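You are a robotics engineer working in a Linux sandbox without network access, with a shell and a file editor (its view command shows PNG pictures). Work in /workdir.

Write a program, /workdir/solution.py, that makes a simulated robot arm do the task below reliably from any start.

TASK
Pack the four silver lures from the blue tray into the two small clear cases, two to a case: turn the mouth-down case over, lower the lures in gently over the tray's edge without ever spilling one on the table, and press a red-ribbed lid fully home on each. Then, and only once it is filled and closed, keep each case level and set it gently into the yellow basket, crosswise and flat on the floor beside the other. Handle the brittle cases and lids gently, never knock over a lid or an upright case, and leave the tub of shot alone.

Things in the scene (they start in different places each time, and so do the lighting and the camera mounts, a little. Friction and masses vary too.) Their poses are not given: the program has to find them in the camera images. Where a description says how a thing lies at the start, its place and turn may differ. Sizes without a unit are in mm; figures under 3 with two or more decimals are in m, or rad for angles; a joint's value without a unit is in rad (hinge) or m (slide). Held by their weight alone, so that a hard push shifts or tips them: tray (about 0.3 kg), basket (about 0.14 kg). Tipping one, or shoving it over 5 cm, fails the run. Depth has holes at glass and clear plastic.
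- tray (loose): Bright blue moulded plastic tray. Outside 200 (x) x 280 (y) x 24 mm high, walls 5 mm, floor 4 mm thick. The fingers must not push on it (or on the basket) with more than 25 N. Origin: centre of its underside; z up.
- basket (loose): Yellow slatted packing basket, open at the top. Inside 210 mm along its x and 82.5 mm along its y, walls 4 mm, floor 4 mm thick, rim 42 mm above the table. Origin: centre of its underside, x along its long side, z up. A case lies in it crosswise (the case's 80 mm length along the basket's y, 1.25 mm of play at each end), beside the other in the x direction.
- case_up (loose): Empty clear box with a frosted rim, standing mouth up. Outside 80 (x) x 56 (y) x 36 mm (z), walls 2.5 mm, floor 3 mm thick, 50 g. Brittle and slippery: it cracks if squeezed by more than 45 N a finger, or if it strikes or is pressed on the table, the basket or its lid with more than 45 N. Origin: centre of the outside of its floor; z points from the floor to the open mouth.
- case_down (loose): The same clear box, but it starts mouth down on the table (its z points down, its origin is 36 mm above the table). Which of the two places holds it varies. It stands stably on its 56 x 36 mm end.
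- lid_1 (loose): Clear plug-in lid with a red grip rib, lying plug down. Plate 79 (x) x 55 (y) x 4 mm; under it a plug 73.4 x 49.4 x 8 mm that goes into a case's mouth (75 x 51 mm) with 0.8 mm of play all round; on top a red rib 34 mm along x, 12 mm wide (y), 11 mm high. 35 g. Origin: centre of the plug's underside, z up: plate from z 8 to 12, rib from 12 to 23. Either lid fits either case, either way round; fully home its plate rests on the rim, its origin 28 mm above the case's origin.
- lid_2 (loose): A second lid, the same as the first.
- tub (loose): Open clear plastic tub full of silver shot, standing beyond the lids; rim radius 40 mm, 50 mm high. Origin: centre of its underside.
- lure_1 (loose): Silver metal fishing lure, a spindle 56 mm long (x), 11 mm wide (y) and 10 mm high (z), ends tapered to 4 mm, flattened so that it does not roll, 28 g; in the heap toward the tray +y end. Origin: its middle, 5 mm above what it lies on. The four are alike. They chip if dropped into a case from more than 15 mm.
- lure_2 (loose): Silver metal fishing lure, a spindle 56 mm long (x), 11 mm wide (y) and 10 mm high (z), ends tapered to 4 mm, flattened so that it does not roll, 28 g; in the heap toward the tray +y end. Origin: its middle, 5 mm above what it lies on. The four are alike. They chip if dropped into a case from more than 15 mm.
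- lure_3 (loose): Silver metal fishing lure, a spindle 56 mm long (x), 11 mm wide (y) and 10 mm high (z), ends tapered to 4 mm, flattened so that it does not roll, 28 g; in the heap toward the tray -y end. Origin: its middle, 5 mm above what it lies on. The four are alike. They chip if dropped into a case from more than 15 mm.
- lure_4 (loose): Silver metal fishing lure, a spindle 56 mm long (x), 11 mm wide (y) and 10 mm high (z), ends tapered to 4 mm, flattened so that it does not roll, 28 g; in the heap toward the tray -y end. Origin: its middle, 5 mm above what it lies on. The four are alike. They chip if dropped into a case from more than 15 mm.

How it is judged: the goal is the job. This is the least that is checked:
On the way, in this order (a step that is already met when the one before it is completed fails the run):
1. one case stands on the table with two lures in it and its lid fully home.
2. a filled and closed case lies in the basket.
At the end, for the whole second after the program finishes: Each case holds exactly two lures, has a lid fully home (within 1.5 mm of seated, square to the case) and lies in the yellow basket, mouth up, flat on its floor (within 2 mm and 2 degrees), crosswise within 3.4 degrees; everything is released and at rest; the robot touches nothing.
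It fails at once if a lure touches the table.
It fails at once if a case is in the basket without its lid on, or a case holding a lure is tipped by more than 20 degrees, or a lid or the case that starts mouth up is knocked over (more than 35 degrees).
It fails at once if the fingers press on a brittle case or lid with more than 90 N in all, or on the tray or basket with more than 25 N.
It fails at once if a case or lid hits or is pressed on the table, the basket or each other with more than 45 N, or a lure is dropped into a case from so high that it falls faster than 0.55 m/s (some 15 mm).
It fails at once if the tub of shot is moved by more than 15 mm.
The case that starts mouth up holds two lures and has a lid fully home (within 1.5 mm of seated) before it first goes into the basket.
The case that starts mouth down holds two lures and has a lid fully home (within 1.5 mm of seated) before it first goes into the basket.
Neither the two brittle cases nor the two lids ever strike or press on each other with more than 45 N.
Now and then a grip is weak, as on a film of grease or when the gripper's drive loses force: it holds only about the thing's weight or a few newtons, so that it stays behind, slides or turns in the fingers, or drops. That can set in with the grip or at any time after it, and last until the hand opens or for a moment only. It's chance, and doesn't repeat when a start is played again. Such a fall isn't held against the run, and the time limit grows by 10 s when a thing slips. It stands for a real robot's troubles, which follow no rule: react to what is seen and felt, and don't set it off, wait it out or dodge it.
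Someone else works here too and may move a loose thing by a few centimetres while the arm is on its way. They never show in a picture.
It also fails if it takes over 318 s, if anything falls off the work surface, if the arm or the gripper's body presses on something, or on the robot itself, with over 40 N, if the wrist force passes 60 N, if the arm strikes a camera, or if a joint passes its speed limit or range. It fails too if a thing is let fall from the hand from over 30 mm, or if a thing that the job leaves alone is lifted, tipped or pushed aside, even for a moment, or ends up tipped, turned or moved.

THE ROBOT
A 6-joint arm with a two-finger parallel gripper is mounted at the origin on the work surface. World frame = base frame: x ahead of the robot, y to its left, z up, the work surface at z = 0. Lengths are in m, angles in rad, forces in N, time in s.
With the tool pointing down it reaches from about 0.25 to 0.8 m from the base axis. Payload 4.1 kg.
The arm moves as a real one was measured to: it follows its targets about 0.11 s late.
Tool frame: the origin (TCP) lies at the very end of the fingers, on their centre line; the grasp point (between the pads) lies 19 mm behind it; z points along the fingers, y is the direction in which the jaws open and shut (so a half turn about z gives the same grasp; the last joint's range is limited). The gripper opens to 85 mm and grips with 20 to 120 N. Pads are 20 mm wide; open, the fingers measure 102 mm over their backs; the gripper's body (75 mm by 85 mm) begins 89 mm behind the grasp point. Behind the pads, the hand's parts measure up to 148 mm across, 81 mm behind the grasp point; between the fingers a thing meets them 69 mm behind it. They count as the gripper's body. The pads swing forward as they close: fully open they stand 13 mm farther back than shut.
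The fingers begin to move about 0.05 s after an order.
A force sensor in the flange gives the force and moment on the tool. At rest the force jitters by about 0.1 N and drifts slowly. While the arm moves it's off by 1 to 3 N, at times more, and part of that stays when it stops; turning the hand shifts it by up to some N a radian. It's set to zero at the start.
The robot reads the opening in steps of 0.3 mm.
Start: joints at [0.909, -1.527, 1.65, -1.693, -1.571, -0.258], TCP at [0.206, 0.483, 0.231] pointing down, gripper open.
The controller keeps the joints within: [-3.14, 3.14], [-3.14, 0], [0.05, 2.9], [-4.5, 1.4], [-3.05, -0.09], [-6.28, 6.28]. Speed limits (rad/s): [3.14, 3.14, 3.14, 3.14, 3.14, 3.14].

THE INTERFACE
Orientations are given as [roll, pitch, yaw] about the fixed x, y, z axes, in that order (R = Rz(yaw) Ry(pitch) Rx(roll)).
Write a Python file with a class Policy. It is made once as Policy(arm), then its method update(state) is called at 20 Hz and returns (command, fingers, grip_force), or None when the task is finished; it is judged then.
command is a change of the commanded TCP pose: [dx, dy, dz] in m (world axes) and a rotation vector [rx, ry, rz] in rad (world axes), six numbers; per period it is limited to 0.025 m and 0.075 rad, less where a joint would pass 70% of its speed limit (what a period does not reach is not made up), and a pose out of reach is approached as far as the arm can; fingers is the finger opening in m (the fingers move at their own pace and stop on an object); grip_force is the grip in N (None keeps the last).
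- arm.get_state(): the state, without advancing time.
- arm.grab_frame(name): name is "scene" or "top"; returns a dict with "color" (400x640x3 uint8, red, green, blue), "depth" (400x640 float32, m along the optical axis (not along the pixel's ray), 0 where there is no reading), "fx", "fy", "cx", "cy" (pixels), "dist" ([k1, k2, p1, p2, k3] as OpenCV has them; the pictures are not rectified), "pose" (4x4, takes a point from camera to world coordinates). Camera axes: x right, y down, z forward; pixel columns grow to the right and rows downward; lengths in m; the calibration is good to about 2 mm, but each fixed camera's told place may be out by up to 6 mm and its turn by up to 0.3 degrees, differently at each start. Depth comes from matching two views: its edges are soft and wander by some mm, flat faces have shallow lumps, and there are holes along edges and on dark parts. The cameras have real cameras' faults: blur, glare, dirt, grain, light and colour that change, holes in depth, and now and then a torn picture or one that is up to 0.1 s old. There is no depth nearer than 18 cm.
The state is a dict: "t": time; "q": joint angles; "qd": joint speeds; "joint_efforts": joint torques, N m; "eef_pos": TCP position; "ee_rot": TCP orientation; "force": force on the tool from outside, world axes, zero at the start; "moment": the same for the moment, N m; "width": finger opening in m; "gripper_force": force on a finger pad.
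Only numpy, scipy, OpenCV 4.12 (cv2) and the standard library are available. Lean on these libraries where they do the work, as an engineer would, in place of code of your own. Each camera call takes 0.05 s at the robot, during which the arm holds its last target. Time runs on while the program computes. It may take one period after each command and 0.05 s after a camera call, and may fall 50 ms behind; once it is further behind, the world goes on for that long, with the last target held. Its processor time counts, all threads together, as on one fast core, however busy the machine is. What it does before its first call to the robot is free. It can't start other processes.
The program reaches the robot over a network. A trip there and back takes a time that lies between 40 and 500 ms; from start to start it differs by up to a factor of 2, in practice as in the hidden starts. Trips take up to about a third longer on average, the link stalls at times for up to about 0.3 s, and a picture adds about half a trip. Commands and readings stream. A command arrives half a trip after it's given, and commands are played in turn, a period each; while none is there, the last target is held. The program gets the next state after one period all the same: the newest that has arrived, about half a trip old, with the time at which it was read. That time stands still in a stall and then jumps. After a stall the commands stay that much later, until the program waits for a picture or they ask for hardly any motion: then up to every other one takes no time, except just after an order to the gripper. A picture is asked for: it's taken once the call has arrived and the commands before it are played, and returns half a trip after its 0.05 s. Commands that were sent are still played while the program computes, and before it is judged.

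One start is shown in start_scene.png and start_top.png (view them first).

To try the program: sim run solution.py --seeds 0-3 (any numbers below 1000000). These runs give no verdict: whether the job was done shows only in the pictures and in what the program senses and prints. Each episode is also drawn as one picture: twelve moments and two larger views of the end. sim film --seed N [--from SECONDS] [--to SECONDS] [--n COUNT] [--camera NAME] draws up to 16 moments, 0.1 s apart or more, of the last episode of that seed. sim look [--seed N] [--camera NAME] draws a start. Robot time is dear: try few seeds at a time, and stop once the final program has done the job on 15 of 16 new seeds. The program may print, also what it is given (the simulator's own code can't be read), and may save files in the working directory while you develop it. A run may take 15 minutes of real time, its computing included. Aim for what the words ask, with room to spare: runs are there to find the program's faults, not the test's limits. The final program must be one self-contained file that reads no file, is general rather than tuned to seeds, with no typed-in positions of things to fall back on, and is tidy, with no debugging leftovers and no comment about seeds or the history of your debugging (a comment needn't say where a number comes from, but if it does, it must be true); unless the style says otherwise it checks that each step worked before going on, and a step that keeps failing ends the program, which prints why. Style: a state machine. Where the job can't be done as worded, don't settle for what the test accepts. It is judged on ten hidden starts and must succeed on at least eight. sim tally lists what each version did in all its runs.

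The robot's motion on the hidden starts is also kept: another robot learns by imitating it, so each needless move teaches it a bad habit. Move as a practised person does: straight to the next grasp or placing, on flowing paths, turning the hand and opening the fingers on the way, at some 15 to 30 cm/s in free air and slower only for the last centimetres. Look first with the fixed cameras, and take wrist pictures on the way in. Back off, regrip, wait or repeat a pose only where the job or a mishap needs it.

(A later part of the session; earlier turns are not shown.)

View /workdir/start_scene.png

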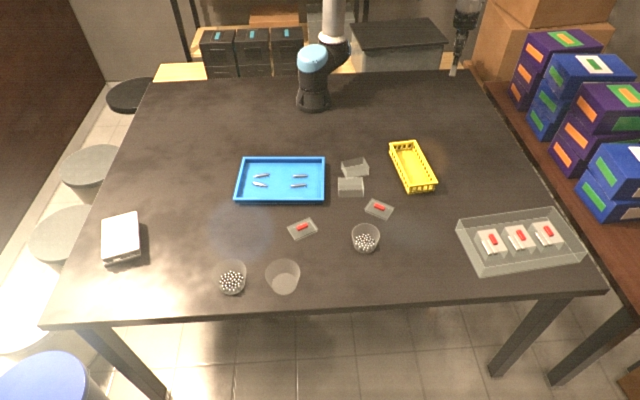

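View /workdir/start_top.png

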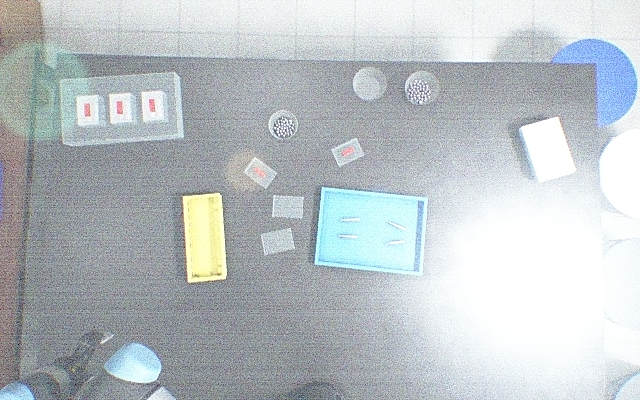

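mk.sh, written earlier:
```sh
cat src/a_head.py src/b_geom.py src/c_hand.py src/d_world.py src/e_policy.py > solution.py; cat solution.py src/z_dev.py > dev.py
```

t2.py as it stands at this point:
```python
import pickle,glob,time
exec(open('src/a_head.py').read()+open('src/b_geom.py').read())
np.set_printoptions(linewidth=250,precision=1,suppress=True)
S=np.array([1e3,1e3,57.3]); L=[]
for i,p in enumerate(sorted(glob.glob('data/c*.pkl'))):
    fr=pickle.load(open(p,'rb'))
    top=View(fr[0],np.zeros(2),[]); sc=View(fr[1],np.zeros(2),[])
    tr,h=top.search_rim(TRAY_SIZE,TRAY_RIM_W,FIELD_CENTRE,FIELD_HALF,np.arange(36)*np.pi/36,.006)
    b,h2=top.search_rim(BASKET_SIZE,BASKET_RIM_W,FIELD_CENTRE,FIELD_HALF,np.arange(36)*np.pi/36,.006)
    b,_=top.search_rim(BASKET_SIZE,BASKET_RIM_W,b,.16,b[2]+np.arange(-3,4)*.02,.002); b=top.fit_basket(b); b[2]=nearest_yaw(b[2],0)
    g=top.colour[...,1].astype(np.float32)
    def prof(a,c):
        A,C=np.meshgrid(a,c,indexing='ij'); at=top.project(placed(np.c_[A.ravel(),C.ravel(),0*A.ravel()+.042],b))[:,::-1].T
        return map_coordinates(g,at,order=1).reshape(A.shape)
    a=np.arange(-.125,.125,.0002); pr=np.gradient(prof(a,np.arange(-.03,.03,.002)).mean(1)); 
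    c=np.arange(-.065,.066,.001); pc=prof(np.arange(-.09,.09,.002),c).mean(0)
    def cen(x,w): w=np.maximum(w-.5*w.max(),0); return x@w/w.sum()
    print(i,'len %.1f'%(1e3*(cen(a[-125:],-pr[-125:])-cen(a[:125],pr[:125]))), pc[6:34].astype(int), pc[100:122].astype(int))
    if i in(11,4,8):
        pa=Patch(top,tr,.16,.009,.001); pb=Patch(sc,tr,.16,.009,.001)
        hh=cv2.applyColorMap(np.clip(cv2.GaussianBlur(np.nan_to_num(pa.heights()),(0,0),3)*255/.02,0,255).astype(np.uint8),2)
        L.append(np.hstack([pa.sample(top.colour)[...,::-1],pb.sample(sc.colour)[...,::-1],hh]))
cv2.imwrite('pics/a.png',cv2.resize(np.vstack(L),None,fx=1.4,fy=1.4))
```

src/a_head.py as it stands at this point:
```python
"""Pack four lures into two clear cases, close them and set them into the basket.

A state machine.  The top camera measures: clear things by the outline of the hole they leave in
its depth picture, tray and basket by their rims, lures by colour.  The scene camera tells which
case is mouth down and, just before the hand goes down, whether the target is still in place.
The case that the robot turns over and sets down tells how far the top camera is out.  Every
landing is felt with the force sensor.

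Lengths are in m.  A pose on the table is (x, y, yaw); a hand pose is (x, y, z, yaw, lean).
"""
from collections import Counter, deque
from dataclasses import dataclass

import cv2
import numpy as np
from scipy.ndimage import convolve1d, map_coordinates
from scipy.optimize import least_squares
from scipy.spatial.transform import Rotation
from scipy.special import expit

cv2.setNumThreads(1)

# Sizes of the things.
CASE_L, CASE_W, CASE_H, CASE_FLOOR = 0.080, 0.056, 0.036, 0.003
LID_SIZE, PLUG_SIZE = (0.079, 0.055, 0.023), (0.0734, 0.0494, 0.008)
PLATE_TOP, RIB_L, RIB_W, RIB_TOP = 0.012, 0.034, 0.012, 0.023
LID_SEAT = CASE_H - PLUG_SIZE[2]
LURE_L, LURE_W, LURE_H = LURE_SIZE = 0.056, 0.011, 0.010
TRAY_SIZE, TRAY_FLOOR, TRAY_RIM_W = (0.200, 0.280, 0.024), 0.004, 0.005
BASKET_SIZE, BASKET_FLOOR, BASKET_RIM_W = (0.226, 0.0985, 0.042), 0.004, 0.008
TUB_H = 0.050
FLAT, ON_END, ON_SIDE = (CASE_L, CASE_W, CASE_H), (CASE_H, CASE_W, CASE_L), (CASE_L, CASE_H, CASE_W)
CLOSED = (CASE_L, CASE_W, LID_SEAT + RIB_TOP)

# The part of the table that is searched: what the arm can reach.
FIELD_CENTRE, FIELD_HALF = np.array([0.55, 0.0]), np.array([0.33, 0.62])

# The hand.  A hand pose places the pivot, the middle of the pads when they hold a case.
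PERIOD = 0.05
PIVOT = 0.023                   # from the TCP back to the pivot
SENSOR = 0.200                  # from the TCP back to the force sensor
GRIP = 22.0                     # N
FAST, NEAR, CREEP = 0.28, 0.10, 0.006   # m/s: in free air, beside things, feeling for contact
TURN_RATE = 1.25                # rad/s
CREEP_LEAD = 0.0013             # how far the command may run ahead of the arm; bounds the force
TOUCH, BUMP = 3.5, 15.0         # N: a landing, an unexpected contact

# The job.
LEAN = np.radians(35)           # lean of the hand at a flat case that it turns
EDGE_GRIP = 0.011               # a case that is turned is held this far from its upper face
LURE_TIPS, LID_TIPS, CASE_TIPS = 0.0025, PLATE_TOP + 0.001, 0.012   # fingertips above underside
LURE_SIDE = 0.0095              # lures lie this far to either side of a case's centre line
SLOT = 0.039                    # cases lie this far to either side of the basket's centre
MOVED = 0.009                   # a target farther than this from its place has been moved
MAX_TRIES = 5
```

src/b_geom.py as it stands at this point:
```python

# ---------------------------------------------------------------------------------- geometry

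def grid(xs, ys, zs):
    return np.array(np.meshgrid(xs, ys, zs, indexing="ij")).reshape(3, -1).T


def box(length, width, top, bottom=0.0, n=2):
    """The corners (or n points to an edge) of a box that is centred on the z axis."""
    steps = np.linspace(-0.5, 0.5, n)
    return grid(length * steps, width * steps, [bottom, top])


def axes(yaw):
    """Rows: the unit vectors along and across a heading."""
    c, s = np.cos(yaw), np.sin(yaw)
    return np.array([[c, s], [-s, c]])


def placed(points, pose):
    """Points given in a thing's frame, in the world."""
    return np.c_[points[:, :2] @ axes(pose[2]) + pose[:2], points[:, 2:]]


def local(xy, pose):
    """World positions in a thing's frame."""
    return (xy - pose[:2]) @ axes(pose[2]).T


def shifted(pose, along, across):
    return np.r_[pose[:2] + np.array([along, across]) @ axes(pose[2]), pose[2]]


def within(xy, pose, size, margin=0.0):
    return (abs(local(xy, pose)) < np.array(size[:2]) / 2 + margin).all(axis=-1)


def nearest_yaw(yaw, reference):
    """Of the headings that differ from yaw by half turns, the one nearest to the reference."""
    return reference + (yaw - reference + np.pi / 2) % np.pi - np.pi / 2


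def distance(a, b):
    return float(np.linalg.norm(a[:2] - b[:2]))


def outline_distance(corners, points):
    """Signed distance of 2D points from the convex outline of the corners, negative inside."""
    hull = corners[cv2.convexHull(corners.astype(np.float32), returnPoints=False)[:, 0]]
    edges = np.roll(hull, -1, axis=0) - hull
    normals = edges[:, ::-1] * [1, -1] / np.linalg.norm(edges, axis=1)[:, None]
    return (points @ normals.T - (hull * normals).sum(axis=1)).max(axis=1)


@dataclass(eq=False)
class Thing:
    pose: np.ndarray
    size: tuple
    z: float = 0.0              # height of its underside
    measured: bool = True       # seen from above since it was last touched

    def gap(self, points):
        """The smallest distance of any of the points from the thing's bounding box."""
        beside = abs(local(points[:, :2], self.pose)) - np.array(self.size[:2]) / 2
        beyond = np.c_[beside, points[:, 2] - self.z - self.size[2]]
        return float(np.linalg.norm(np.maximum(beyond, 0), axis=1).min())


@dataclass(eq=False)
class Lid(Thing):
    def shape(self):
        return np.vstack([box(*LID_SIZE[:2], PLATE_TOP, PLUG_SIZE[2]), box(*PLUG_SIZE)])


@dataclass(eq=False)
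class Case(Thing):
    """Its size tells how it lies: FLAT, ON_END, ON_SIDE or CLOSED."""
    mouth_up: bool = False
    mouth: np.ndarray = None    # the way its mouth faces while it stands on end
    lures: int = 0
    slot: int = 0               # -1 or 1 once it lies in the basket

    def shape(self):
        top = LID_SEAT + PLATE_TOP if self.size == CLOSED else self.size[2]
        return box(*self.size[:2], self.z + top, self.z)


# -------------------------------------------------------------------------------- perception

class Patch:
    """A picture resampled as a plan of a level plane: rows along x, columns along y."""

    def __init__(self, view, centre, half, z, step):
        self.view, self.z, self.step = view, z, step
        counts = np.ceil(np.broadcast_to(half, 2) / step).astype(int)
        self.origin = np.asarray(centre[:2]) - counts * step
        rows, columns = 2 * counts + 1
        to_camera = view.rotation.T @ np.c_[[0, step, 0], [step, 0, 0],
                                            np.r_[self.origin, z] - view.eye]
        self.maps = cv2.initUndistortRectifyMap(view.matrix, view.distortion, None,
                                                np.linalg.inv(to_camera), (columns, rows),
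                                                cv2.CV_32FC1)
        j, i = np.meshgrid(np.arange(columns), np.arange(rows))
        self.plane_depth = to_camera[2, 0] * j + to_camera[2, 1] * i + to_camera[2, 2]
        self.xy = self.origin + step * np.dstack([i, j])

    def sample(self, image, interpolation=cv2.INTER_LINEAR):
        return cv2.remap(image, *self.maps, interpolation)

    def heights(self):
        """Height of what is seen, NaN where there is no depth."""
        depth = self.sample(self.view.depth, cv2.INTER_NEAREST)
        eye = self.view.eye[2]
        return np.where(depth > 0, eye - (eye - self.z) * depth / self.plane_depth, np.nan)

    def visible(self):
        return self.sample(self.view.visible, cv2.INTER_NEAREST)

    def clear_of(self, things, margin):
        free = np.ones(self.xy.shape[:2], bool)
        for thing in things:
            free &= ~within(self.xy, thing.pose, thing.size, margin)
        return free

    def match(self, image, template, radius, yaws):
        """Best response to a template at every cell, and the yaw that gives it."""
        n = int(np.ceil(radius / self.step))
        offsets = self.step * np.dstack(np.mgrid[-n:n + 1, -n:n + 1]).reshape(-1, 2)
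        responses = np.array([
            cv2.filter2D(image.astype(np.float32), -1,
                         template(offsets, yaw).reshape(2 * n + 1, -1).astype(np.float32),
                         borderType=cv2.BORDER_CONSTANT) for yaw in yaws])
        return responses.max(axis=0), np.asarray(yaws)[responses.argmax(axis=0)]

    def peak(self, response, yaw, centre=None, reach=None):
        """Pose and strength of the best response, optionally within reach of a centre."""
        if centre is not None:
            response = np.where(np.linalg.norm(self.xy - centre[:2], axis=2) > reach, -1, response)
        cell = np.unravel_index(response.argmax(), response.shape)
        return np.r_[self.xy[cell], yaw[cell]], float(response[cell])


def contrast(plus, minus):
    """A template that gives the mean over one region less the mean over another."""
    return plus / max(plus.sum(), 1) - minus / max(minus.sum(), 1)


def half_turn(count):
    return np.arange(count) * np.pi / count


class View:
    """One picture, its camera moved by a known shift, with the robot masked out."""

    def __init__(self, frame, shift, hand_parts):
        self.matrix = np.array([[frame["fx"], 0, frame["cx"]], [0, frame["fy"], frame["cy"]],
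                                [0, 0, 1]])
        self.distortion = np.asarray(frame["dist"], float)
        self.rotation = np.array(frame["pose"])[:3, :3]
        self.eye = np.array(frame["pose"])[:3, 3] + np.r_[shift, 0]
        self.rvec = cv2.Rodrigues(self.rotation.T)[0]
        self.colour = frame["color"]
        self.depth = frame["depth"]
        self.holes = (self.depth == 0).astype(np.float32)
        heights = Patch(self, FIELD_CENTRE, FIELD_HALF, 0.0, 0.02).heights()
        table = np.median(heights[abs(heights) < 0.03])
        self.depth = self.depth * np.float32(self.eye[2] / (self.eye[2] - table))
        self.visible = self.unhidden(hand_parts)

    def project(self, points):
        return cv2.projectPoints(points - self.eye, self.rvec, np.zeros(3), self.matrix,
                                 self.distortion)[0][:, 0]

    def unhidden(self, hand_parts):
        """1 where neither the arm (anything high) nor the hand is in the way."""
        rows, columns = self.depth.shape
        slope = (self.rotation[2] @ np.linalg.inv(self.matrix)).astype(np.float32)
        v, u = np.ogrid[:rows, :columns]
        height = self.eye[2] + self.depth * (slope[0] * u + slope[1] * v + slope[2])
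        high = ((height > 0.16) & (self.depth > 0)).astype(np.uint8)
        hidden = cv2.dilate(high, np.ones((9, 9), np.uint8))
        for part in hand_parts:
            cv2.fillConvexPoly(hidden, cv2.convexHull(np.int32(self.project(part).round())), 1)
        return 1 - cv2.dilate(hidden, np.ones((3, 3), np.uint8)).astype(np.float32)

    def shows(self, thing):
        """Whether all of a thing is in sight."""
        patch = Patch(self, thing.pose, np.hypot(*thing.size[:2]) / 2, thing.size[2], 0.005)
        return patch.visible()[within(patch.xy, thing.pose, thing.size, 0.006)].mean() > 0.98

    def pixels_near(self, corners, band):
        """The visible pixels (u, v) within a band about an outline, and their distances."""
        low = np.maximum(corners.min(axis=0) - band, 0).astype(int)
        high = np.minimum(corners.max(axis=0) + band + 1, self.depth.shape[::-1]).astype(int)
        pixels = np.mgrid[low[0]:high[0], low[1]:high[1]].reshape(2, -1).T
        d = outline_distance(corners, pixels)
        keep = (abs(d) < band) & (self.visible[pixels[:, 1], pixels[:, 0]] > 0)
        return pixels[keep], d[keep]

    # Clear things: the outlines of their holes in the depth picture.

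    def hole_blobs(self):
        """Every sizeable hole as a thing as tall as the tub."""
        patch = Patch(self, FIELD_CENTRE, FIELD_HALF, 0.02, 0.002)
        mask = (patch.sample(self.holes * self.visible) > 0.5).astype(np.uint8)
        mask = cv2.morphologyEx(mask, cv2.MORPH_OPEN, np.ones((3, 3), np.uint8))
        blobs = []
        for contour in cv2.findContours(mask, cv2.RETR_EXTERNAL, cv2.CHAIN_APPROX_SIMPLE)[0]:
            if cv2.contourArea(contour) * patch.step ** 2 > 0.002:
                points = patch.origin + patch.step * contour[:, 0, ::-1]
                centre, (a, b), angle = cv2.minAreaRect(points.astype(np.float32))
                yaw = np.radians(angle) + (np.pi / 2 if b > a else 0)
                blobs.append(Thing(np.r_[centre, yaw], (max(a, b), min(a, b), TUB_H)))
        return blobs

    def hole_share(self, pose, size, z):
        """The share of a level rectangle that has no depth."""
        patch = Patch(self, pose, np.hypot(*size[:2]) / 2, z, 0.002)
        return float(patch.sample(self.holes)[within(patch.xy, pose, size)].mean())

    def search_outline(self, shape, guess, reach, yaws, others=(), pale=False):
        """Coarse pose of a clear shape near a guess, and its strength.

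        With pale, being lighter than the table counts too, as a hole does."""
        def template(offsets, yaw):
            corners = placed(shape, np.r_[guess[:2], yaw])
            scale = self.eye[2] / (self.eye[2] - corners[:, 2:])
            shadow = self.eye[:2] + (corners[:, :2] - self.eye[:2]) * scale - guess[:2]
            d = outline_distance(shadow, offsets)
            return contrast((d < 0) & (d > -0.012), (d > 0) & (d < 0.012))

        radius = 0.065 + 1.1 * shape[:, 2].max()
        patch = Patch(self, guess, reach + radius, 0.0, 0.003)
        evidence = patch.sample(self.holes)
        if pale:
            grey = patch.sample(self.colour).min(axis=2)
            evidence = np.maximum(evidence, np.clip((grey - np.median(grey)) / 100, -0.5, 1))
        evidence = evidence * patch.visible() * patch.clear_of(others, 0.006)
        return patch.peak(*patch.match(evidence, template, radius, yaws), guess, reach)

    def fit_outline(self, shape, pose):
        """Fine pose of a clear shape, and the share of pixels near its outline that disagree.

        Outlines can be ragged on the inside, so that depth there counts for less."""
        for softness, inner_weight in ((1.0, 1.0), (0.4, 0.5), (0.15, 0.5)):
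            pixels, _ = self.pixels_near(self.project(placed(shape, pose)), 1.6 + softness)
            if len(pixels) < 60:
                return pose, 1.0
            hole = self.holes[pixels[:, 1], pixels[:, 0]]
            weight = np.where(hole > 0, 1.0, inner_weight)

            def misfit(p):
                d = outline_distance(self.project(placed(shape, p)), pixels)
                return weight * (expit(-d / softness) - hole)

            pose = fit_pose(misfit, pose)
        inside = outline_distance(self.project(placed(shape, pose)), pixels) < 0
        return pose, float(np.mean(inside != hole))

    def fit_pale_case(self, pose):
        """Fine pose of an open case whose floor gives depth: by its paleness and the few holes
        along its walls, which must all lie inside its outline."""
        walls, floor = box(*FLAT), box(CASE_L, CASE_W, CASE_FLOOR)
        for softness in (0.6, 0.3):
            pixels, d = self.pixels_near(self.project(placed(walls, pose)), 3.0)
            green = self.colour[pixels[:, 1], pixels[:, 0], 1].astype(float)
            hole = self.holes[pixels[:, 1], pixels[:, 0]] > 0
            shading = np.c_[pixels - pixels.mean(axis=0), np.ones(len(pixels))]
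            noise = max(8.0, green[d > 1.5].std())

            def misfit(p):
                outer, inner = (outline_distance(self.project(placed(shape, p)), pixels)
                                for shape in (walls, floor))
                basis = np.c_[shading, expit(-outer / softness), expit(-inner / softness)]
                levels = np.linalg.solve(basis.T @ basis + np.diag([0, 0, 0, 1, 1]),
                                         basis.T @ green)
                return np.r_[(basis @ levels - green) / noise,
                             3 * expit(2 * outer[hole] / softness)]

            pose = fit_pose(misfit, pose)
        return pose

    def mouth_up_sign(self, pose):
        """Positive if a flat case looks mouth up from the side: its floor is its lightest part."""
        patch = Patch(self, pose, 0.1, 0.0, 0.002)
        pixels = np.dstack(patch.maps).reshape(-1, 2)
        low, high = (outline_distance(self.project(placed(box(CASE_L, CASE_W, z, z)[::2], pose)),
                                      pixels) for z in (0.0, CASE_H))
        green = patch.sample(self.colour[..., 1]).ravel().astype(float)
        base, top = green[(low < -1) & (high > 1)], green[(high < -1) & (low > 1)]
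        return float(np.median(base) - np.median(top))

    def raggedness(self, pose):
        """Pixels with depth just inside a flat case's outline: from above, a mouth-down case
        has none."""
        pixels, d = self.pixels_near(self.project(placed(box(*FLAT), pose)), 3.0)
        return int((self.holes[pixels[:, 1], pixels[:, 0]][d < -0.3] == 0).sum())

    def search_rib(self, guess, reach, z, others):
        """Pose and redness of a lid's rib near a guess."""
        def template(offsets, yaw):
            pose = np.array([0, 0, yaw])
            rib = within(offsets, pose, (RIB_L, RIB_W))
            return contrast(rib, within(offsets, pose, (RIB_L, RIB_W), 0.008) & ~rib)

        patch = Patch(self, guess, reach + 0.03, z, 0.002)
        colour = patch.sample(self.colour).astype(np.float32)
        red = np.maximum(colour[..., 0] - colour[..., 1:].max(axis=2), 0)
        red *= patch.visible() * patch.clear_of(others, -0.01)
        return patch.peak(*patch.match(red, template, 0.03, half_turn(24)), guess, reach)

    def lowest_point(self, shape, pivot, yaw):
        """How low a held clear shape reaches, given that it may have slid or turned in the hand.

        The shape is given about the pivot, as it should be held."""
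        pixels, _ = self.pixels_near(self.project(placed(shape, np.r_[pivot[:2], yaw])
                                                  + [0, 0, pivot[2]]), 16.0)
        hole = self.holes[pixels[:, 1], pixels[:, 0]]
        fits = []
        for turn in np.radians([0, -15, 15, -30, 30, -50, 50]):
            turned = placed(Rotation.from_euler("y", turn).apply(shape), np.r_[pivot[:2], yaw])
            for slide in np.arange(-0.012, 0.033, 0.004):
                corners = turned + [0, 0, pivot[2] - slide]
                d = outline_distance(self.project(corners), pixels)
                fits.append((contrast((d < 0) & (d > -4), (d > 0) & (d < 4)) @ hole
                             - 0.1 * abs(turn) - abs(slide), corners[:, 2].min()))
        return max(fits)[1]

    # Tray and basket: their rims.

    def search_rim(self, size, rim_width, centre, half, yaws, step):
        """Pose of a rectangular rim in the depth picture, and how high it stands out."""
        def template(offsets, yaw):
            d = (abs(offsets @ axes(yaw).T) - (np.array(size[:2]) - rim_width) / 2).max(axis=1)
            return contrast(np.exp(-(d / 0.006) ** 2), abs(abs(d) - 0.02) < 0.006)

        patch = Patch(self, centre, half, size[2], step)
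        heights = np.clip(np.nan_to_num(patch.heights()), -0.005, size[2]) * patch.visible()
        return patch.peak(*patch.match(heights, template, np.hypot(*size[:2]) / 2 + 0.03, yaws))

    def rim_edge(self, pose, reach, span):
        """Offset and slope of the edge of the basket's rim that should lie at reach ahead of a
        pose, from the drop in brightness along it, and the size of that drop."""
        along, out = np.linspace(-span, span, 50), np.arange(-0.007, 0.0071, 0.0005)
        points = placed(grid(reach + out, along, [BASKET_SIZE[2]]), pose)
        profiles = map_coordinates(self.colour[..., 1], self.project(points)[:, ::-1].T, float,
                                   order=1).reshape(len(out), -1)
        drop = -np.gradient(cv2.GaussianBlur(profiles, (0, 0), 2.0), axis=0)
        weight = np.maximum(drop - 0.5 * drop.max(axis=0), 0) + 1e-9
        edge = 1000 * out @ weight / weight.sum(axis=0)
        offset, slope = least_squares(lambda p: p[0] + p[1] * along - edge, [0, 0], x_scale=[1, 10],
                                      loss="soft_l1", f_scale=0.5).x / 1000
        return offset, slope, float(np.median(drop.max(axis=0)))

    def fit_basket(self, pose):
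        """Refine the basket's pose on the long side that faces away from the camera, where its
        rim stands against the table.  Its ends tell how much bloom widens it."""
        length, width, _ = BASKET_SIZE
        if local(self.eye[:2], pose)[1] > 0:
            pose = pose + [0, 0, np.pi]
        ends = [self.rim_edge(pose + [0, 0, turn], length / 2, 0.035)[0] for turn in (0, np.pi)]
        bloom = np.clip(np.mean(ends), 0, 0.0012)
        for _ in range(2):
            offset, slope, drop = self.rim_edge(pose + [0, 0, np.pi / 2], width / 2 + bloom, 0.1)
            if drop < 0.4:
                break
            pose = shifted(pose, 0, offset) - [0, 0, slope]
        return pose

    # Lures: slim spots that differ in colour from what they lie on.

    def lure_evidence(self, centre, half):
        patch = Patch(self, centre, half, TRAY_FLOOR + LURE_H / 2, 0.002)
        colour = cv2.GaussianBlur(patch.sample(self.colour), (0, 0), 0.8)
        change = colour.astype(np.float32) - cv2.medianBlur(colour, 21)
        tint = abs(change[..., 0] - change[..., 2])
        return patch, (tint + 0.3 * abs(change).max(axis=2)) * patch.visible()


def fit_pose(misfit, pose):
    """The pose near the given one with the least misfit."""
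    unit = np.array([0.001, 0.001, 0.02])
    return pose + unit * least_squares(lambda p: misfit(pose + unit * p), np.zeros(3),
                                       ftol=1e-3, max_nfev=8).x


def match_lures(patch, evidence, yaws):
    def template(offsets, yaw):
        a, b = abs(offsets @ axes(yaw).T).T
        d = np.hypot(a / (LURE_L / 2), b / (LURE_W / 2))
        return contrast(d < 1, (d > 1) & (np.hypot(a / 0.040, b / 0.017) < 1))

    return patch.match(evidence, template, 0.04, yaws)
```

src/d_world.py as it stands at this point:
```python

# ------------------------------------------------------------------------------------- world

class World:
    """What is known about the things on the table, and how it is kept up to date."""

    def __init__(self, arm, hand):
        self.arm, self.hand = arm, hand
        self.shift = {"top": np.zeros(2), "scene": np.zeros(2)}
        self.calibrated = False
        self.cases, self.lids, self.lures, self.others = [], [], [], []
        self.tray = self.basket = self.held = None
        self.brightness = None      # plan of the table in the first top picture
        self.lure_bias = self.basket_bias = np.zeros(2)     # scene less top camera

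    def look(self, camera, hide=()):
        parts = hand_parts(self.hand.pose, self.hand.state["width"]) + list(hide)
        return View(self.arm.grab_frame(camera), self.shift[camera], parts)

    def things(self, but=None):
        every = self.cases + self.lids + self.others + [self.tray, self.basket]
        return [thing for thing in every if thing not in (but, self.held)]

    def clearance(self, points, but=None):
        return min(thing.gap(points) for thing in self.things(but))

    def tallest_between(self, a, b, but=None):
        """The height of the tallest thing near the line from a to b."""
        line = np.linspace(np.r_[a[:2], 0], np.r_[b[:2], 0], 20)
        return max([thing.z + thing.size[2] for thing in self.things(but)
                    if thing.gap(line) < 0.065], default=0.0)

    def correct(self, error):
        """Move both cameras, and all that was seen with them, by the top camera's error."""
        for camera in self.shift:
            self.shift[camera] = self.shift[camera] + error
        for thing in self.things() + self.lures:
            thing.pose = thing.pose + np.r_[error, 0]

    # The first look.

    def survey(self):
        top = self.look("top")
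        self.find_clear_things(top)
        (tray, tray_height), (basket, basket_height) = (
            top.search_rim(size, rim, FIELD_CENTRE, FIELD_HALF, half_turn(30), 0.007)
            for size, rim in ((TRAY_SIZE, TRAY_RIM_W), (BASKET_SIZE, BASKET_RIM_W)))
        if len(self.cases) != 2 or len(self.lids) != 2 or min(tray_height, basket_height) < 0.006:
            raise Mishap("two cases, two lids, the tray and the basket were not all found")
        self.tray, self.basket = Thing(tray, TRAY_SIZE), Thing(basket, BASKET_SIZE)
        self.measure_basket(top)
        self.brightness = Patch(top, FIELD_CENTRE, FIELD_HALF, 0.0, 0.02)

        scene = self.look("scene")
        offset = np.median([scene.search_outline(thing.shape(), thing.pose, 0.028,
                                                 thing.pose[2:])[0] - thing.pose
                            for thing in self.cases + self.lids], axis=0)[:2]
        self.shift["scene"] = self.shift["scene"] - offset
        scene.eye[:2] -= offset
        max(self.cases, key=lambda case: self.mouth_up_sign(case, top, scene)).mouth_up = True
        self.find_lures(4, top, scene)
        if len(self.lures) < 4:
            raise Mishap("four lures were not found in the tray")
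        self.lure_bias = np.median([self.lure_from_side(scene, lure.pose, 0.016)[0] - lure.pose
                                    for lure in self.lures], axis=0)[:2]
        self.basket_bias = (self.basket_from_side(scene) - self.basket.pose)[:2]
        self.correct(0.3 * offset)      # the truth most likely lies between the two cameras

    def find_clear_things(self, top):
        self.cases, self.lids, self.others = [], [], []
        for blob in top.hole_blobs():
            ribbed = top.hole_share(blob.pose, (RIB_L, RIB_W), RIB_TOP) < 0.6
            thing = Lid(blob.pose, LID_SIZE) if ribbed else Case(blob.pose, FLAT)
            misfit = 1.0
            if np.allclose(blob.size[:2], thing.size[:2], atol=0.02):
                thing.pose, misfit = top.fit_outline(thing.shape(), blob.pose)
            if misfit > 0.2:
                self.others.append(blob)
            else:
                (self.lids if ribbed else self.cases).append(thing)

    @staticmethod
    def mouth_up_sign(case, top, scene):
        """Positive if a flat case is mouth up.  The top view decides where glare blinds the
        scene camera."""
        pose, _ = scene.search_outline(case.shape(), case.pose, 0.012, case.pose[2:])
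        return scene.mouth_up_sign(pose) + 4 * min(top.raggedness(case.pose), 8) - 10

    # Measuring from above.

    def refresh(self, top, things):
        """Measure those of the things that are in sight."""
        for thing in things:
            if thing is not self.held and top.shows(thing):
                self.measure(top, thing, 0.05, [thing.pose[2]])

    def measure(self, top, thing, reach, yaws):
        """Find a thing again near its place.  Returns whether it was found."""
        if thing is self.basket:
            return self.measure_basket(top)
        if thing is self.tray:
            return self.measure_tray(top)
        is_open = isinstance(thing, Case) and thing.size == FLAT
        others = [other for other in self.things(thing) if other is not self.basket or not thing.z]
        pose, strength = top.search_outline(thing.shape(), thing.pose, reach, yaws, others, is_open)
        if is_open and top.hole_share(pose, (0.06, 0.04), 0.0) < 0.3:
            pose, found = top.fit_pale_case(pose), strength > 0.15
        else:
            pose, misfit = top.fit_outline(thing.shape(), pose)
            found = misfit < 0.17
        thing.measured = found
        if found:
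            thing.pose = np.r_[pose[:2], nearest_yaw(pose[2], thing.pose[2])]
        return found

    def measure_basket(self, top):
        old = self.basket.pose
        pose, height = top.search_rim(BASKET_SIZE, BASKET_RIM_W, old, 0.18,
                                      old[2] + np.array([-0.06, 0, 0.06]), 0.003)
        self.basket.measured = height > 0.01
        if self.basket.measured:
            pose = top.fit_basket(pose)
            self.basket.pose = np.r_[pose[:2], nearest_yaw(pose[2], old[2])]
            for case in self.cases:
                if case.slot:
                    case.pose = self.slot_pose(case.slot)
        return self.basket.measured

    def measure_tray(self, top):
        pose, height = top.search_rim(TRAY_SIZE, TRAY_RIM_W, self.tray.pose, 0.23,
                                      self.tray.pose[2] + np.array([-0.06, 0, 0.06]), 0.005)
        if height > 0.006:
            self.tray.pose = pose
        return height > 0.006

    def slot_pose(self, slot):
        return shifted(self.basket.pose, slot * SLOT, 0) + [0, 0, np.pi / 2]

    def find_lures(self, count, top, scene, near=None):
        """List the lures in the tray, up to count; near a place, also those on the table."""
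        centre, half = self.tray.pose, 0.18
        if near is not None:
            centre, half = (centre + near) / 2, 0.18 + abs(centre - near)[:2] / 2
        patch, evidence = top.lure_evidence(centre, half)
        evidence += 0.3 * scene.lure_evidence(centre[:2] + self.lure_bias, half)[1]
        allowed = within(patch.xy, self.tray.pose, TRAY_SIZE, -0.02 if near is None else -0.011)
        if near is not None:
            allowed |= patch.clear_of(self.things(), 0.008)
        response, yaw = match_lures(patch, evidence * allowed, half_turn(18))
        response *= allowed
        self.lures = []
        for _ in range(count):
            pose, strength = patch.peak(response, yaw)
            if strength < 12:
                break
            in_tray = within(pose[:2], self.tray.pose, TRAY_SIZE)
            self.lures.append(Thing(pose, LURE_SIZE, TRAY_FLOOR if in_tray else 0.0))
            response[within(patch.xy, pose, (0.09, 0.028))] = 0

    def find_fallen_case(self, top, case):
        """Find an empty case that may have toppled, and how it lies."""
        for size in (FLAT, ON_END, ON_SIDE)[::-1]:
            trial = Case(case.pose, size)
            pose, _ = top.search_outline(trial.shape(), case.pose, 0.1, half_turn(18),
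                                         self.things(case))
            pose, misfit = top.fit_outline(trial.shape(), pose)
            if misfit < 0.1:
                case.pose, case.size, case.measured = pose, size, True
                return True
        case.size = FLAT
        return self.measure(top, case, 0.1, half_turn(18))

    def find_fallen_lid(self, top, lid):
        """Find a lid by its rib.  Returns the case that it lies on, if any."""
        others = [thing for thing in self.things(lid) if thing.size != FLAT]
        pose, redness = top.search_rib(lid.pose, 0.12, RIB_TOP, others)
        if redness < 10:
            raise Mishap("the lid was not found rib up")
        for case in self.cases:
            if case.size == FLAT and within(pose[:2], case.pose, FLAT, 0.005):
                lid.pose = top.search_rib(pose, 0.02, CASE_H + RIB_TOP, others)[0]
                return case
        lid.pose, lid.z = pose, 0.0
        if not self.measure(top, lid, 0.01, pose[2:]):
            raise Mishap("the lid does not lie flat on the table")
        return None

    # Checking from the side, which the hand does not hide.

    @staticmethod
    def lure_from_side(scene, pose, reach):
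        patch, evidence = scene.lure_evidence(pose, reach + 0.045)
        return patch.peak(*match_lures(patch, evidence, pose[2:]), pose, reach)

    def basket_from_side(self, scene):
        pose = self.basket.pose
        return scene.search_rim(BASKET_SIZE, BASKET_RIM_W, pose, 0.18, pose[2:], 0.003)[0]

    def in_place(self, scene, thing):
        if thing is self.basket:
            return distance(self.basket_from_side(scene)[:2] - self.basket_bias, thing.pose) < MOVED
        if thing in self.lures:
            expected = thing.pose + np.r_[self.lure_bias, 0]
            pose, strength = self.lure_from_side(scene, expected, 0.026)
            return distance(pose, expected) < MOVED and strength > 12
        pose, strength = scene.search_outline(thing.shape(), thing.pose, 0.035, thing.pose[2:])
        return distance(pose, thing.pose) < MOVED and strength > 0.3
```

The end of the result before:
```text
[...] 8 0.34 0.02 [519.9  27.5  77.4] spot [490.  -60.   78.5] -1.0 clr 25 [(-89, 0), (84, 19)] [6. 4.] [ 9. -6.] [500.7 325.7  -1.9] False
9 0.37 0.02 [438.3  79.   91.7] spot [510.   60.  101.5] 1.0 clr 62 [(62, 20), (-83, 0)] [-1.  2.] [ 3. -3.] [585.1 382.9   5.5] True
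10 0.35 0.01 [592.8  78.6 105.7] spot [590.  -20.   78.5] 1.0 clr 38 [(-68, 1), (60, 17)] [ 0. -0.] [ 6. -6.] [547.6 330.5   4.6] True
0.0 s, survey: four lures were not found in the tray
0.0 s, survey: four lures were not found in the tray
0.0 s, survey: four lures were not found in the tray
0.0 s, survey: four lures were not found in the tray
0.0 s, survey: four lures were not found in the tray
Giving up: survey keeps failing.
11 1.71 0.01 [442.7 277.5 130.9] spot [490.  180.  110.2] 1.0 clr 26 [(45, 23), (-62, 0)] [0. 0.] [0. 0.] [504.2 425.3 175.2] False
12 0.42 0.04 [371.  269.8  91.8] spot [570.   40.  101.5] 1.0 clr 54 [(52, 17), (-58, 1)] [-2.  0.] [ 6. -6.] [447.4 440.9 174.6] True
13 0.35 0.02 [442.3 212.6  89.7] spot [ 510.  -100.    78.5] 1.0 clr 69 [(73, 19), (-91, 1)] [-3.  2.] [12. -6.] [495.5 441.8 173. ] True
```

```bash
cd /workdir; python3 - <<'E'
def sub(f,*pairs):
    s=open(f).read()
    for a,b in pairs:
        assert s.count(a)==1,(a,s.count(a)); s=s.replace(a,b)
    open(f,'w').write(s)
open('ed.py','w').write('''def sub(f,*pairs):
    f='src/'+f+'.py'; s=open(f).read()
    for a,b in pairs:
        assert s.count(a)==1,(a,s.count(a)); s=s.replace(a,b)
    open(f,'w').write(s)
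''')
sub('src/a_head.py',("SENSOR = 0.200","SENSOR = 0.208"))
sub('src/b_geom.py',('''@dataclass(eq=False)
class Lid(''','''@dataclass(eq=False)
class Lure(Thing):
    side_pose: np.ndarray = None    # where the scene camera sees it, less its pose, if it does


@dataclass(eq=False)
class Lid('''))
sub('src/d_world.py',
("        self.lure_bias = self.basket_bias = np.zeros(2)     # scene less top camera\n","        self.basket_bias = None     # where the scene camera sees the basket, less its place\n        self.faintest_lure = 5.0    # no fainter spot is taken for a lure\n"),
("""        self.find_lures(4, top, scene)
""","""        strengths = self.find_lures(4, top, scene)
"""),
("""        self.lure_bias = np.median([self.lure_from_side(scene, lure.pose, 0.016)[0] - lure.pose
                                    for lure in self.lures], axis=0)[:2]
""","""        self.faintest_lure = 0.5 * min(strengths)
"""),
("centre[:2] + self.lure_bias, half","centre, half"),
("""        self.lures = []
        for _ in range(count):
            pose, strength = patch.peak(response, yaw)
            if strength < 12:
                break
            in_tray = within(pose[:2], self.tray.pose, TRAY_SIZE)
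            self.lures.append(Thing(pose, LURE_SIZE, TRAY_FLOOR if in_tray else 0.0))
            response[within(patch.xy, pose, (0.09, 0.028))] = 0
""","""        in_tray = within(patch.xy, self.tray.pose, TRAY_SIZE)
        response[response < np.where(in_tray, self.faintest_lure, 10.0)] = 0
        self.lures, strengths = [], []
        while len(self.lures) < count and response.any():
            pose, strength = patch.peak(response, yaw)
            response[within(patch.xy, pose, (0.09, 0.028))] = 0
            lure = Lure(pose, LURE_SIZE, TRAY_FLOOR * within(pose[:2], self.tray.pose, TRAY_SIZE))
            side_pose, side_strength = self.lure_from_side(scene, pose, 0.018)
            if side_strength > 15:
                lure.side_pose = side_pose - pose
            self.lures.append(lure)
            strengths.append(strength)
        return strengths
"""),
("up to count; near a place, also those on the table.\"\"\"","up to count; near a place, also those on the table.\n\n        Returns how strongly each stands out.\"\"\""),
("""            expected = thing.pose + np.r_[self.lure_bias, 0]
""","""            if thing.side_pose is None:
                return True
            expected = thing.pose + thing.side_pose
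"""),("and strength > 12","and strength > 10"))
E
sh mk.sh; cat > go.sh <<'E'
sh mk.sh; sim run dev.py --seeds $1 > out.txt; cat out.txt
python3 - <<'P'
import re,os
for s,d in re.findall(r'seed (\d+):.*?(/workdir/runs/\S+)',open('out.txt').read(),re.S):
    os.system('ln -sfn %s runs/s%s'%(d,s))
P
E
mkdir -p runs; time sh go.sh 0; cat runs/s0/log.txt
```

```text
seed 0: ran (23.77 s, 0.89 s of it while the program computed)
  peaks (forces smoothed over 0.04 s; joint_speed as a share of its limit): {'wrist_N': 16.87, 'joint_speed': 0.4}
  printed:
    /workdir/runs/1799220613_9849
    17.3 s, pick_lure: the turned case is not where it was set down
    18.4 s, recover: the case was not found
    19.3 s, recover: the case was not found
    20.2 s, recover: the case was not found
    21.0 s, recover: the case was not found
    21.9 s, recover: the case was not found
    Giving up: recover keeps failing.
seed 0 drawn, picture: /workdir/pics/film_17_0.png
1 run
0.0 survey
  lures [ 515. -207.   60.] [ 473. -185.   80.] [ 477. -325.   80.] [ 433. -315.   70.]
  correct [-5.  0.]
0.3 stand_case
  slip 6.0
  land t 8.6 tips 24.71 xy [447.2 -33.7] touch [248.6  19. ] F 16.1 w 54.7
8.9 lay_case
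  slip 0.0
  land t 15.3 tips 4.53 xy [450. -20.] touch [168.5  31.1] F 23.4 w 55.0
15.6 pick_lure
  measure Case [450.  -20.   78.5] False
  MISHAP 17.3 the turned case is not where it was set down
17.3 recover
  measure Case [450.  -20.   78.5] False
  MISHAP 18.4 the case was not found
18.4 recover
  measure Case [450.  -20.   78.5] False
  MISHAP 19.3 the case was not found
19.3 recover
  measure Case [450.  -20.   78.5] False
  MISHAP 20.2 the case was not found
20.2 recover
  measure Case [450.  -20.   78.5] False
  MISHAP 21.0 the case was not found
21.0 recover
  measure Case [450.  -20.   78.5] False
  MISHAP 21.9 the case was not found

real	0m44.733s
user	0m0.077s
sys	0m0.035s
```

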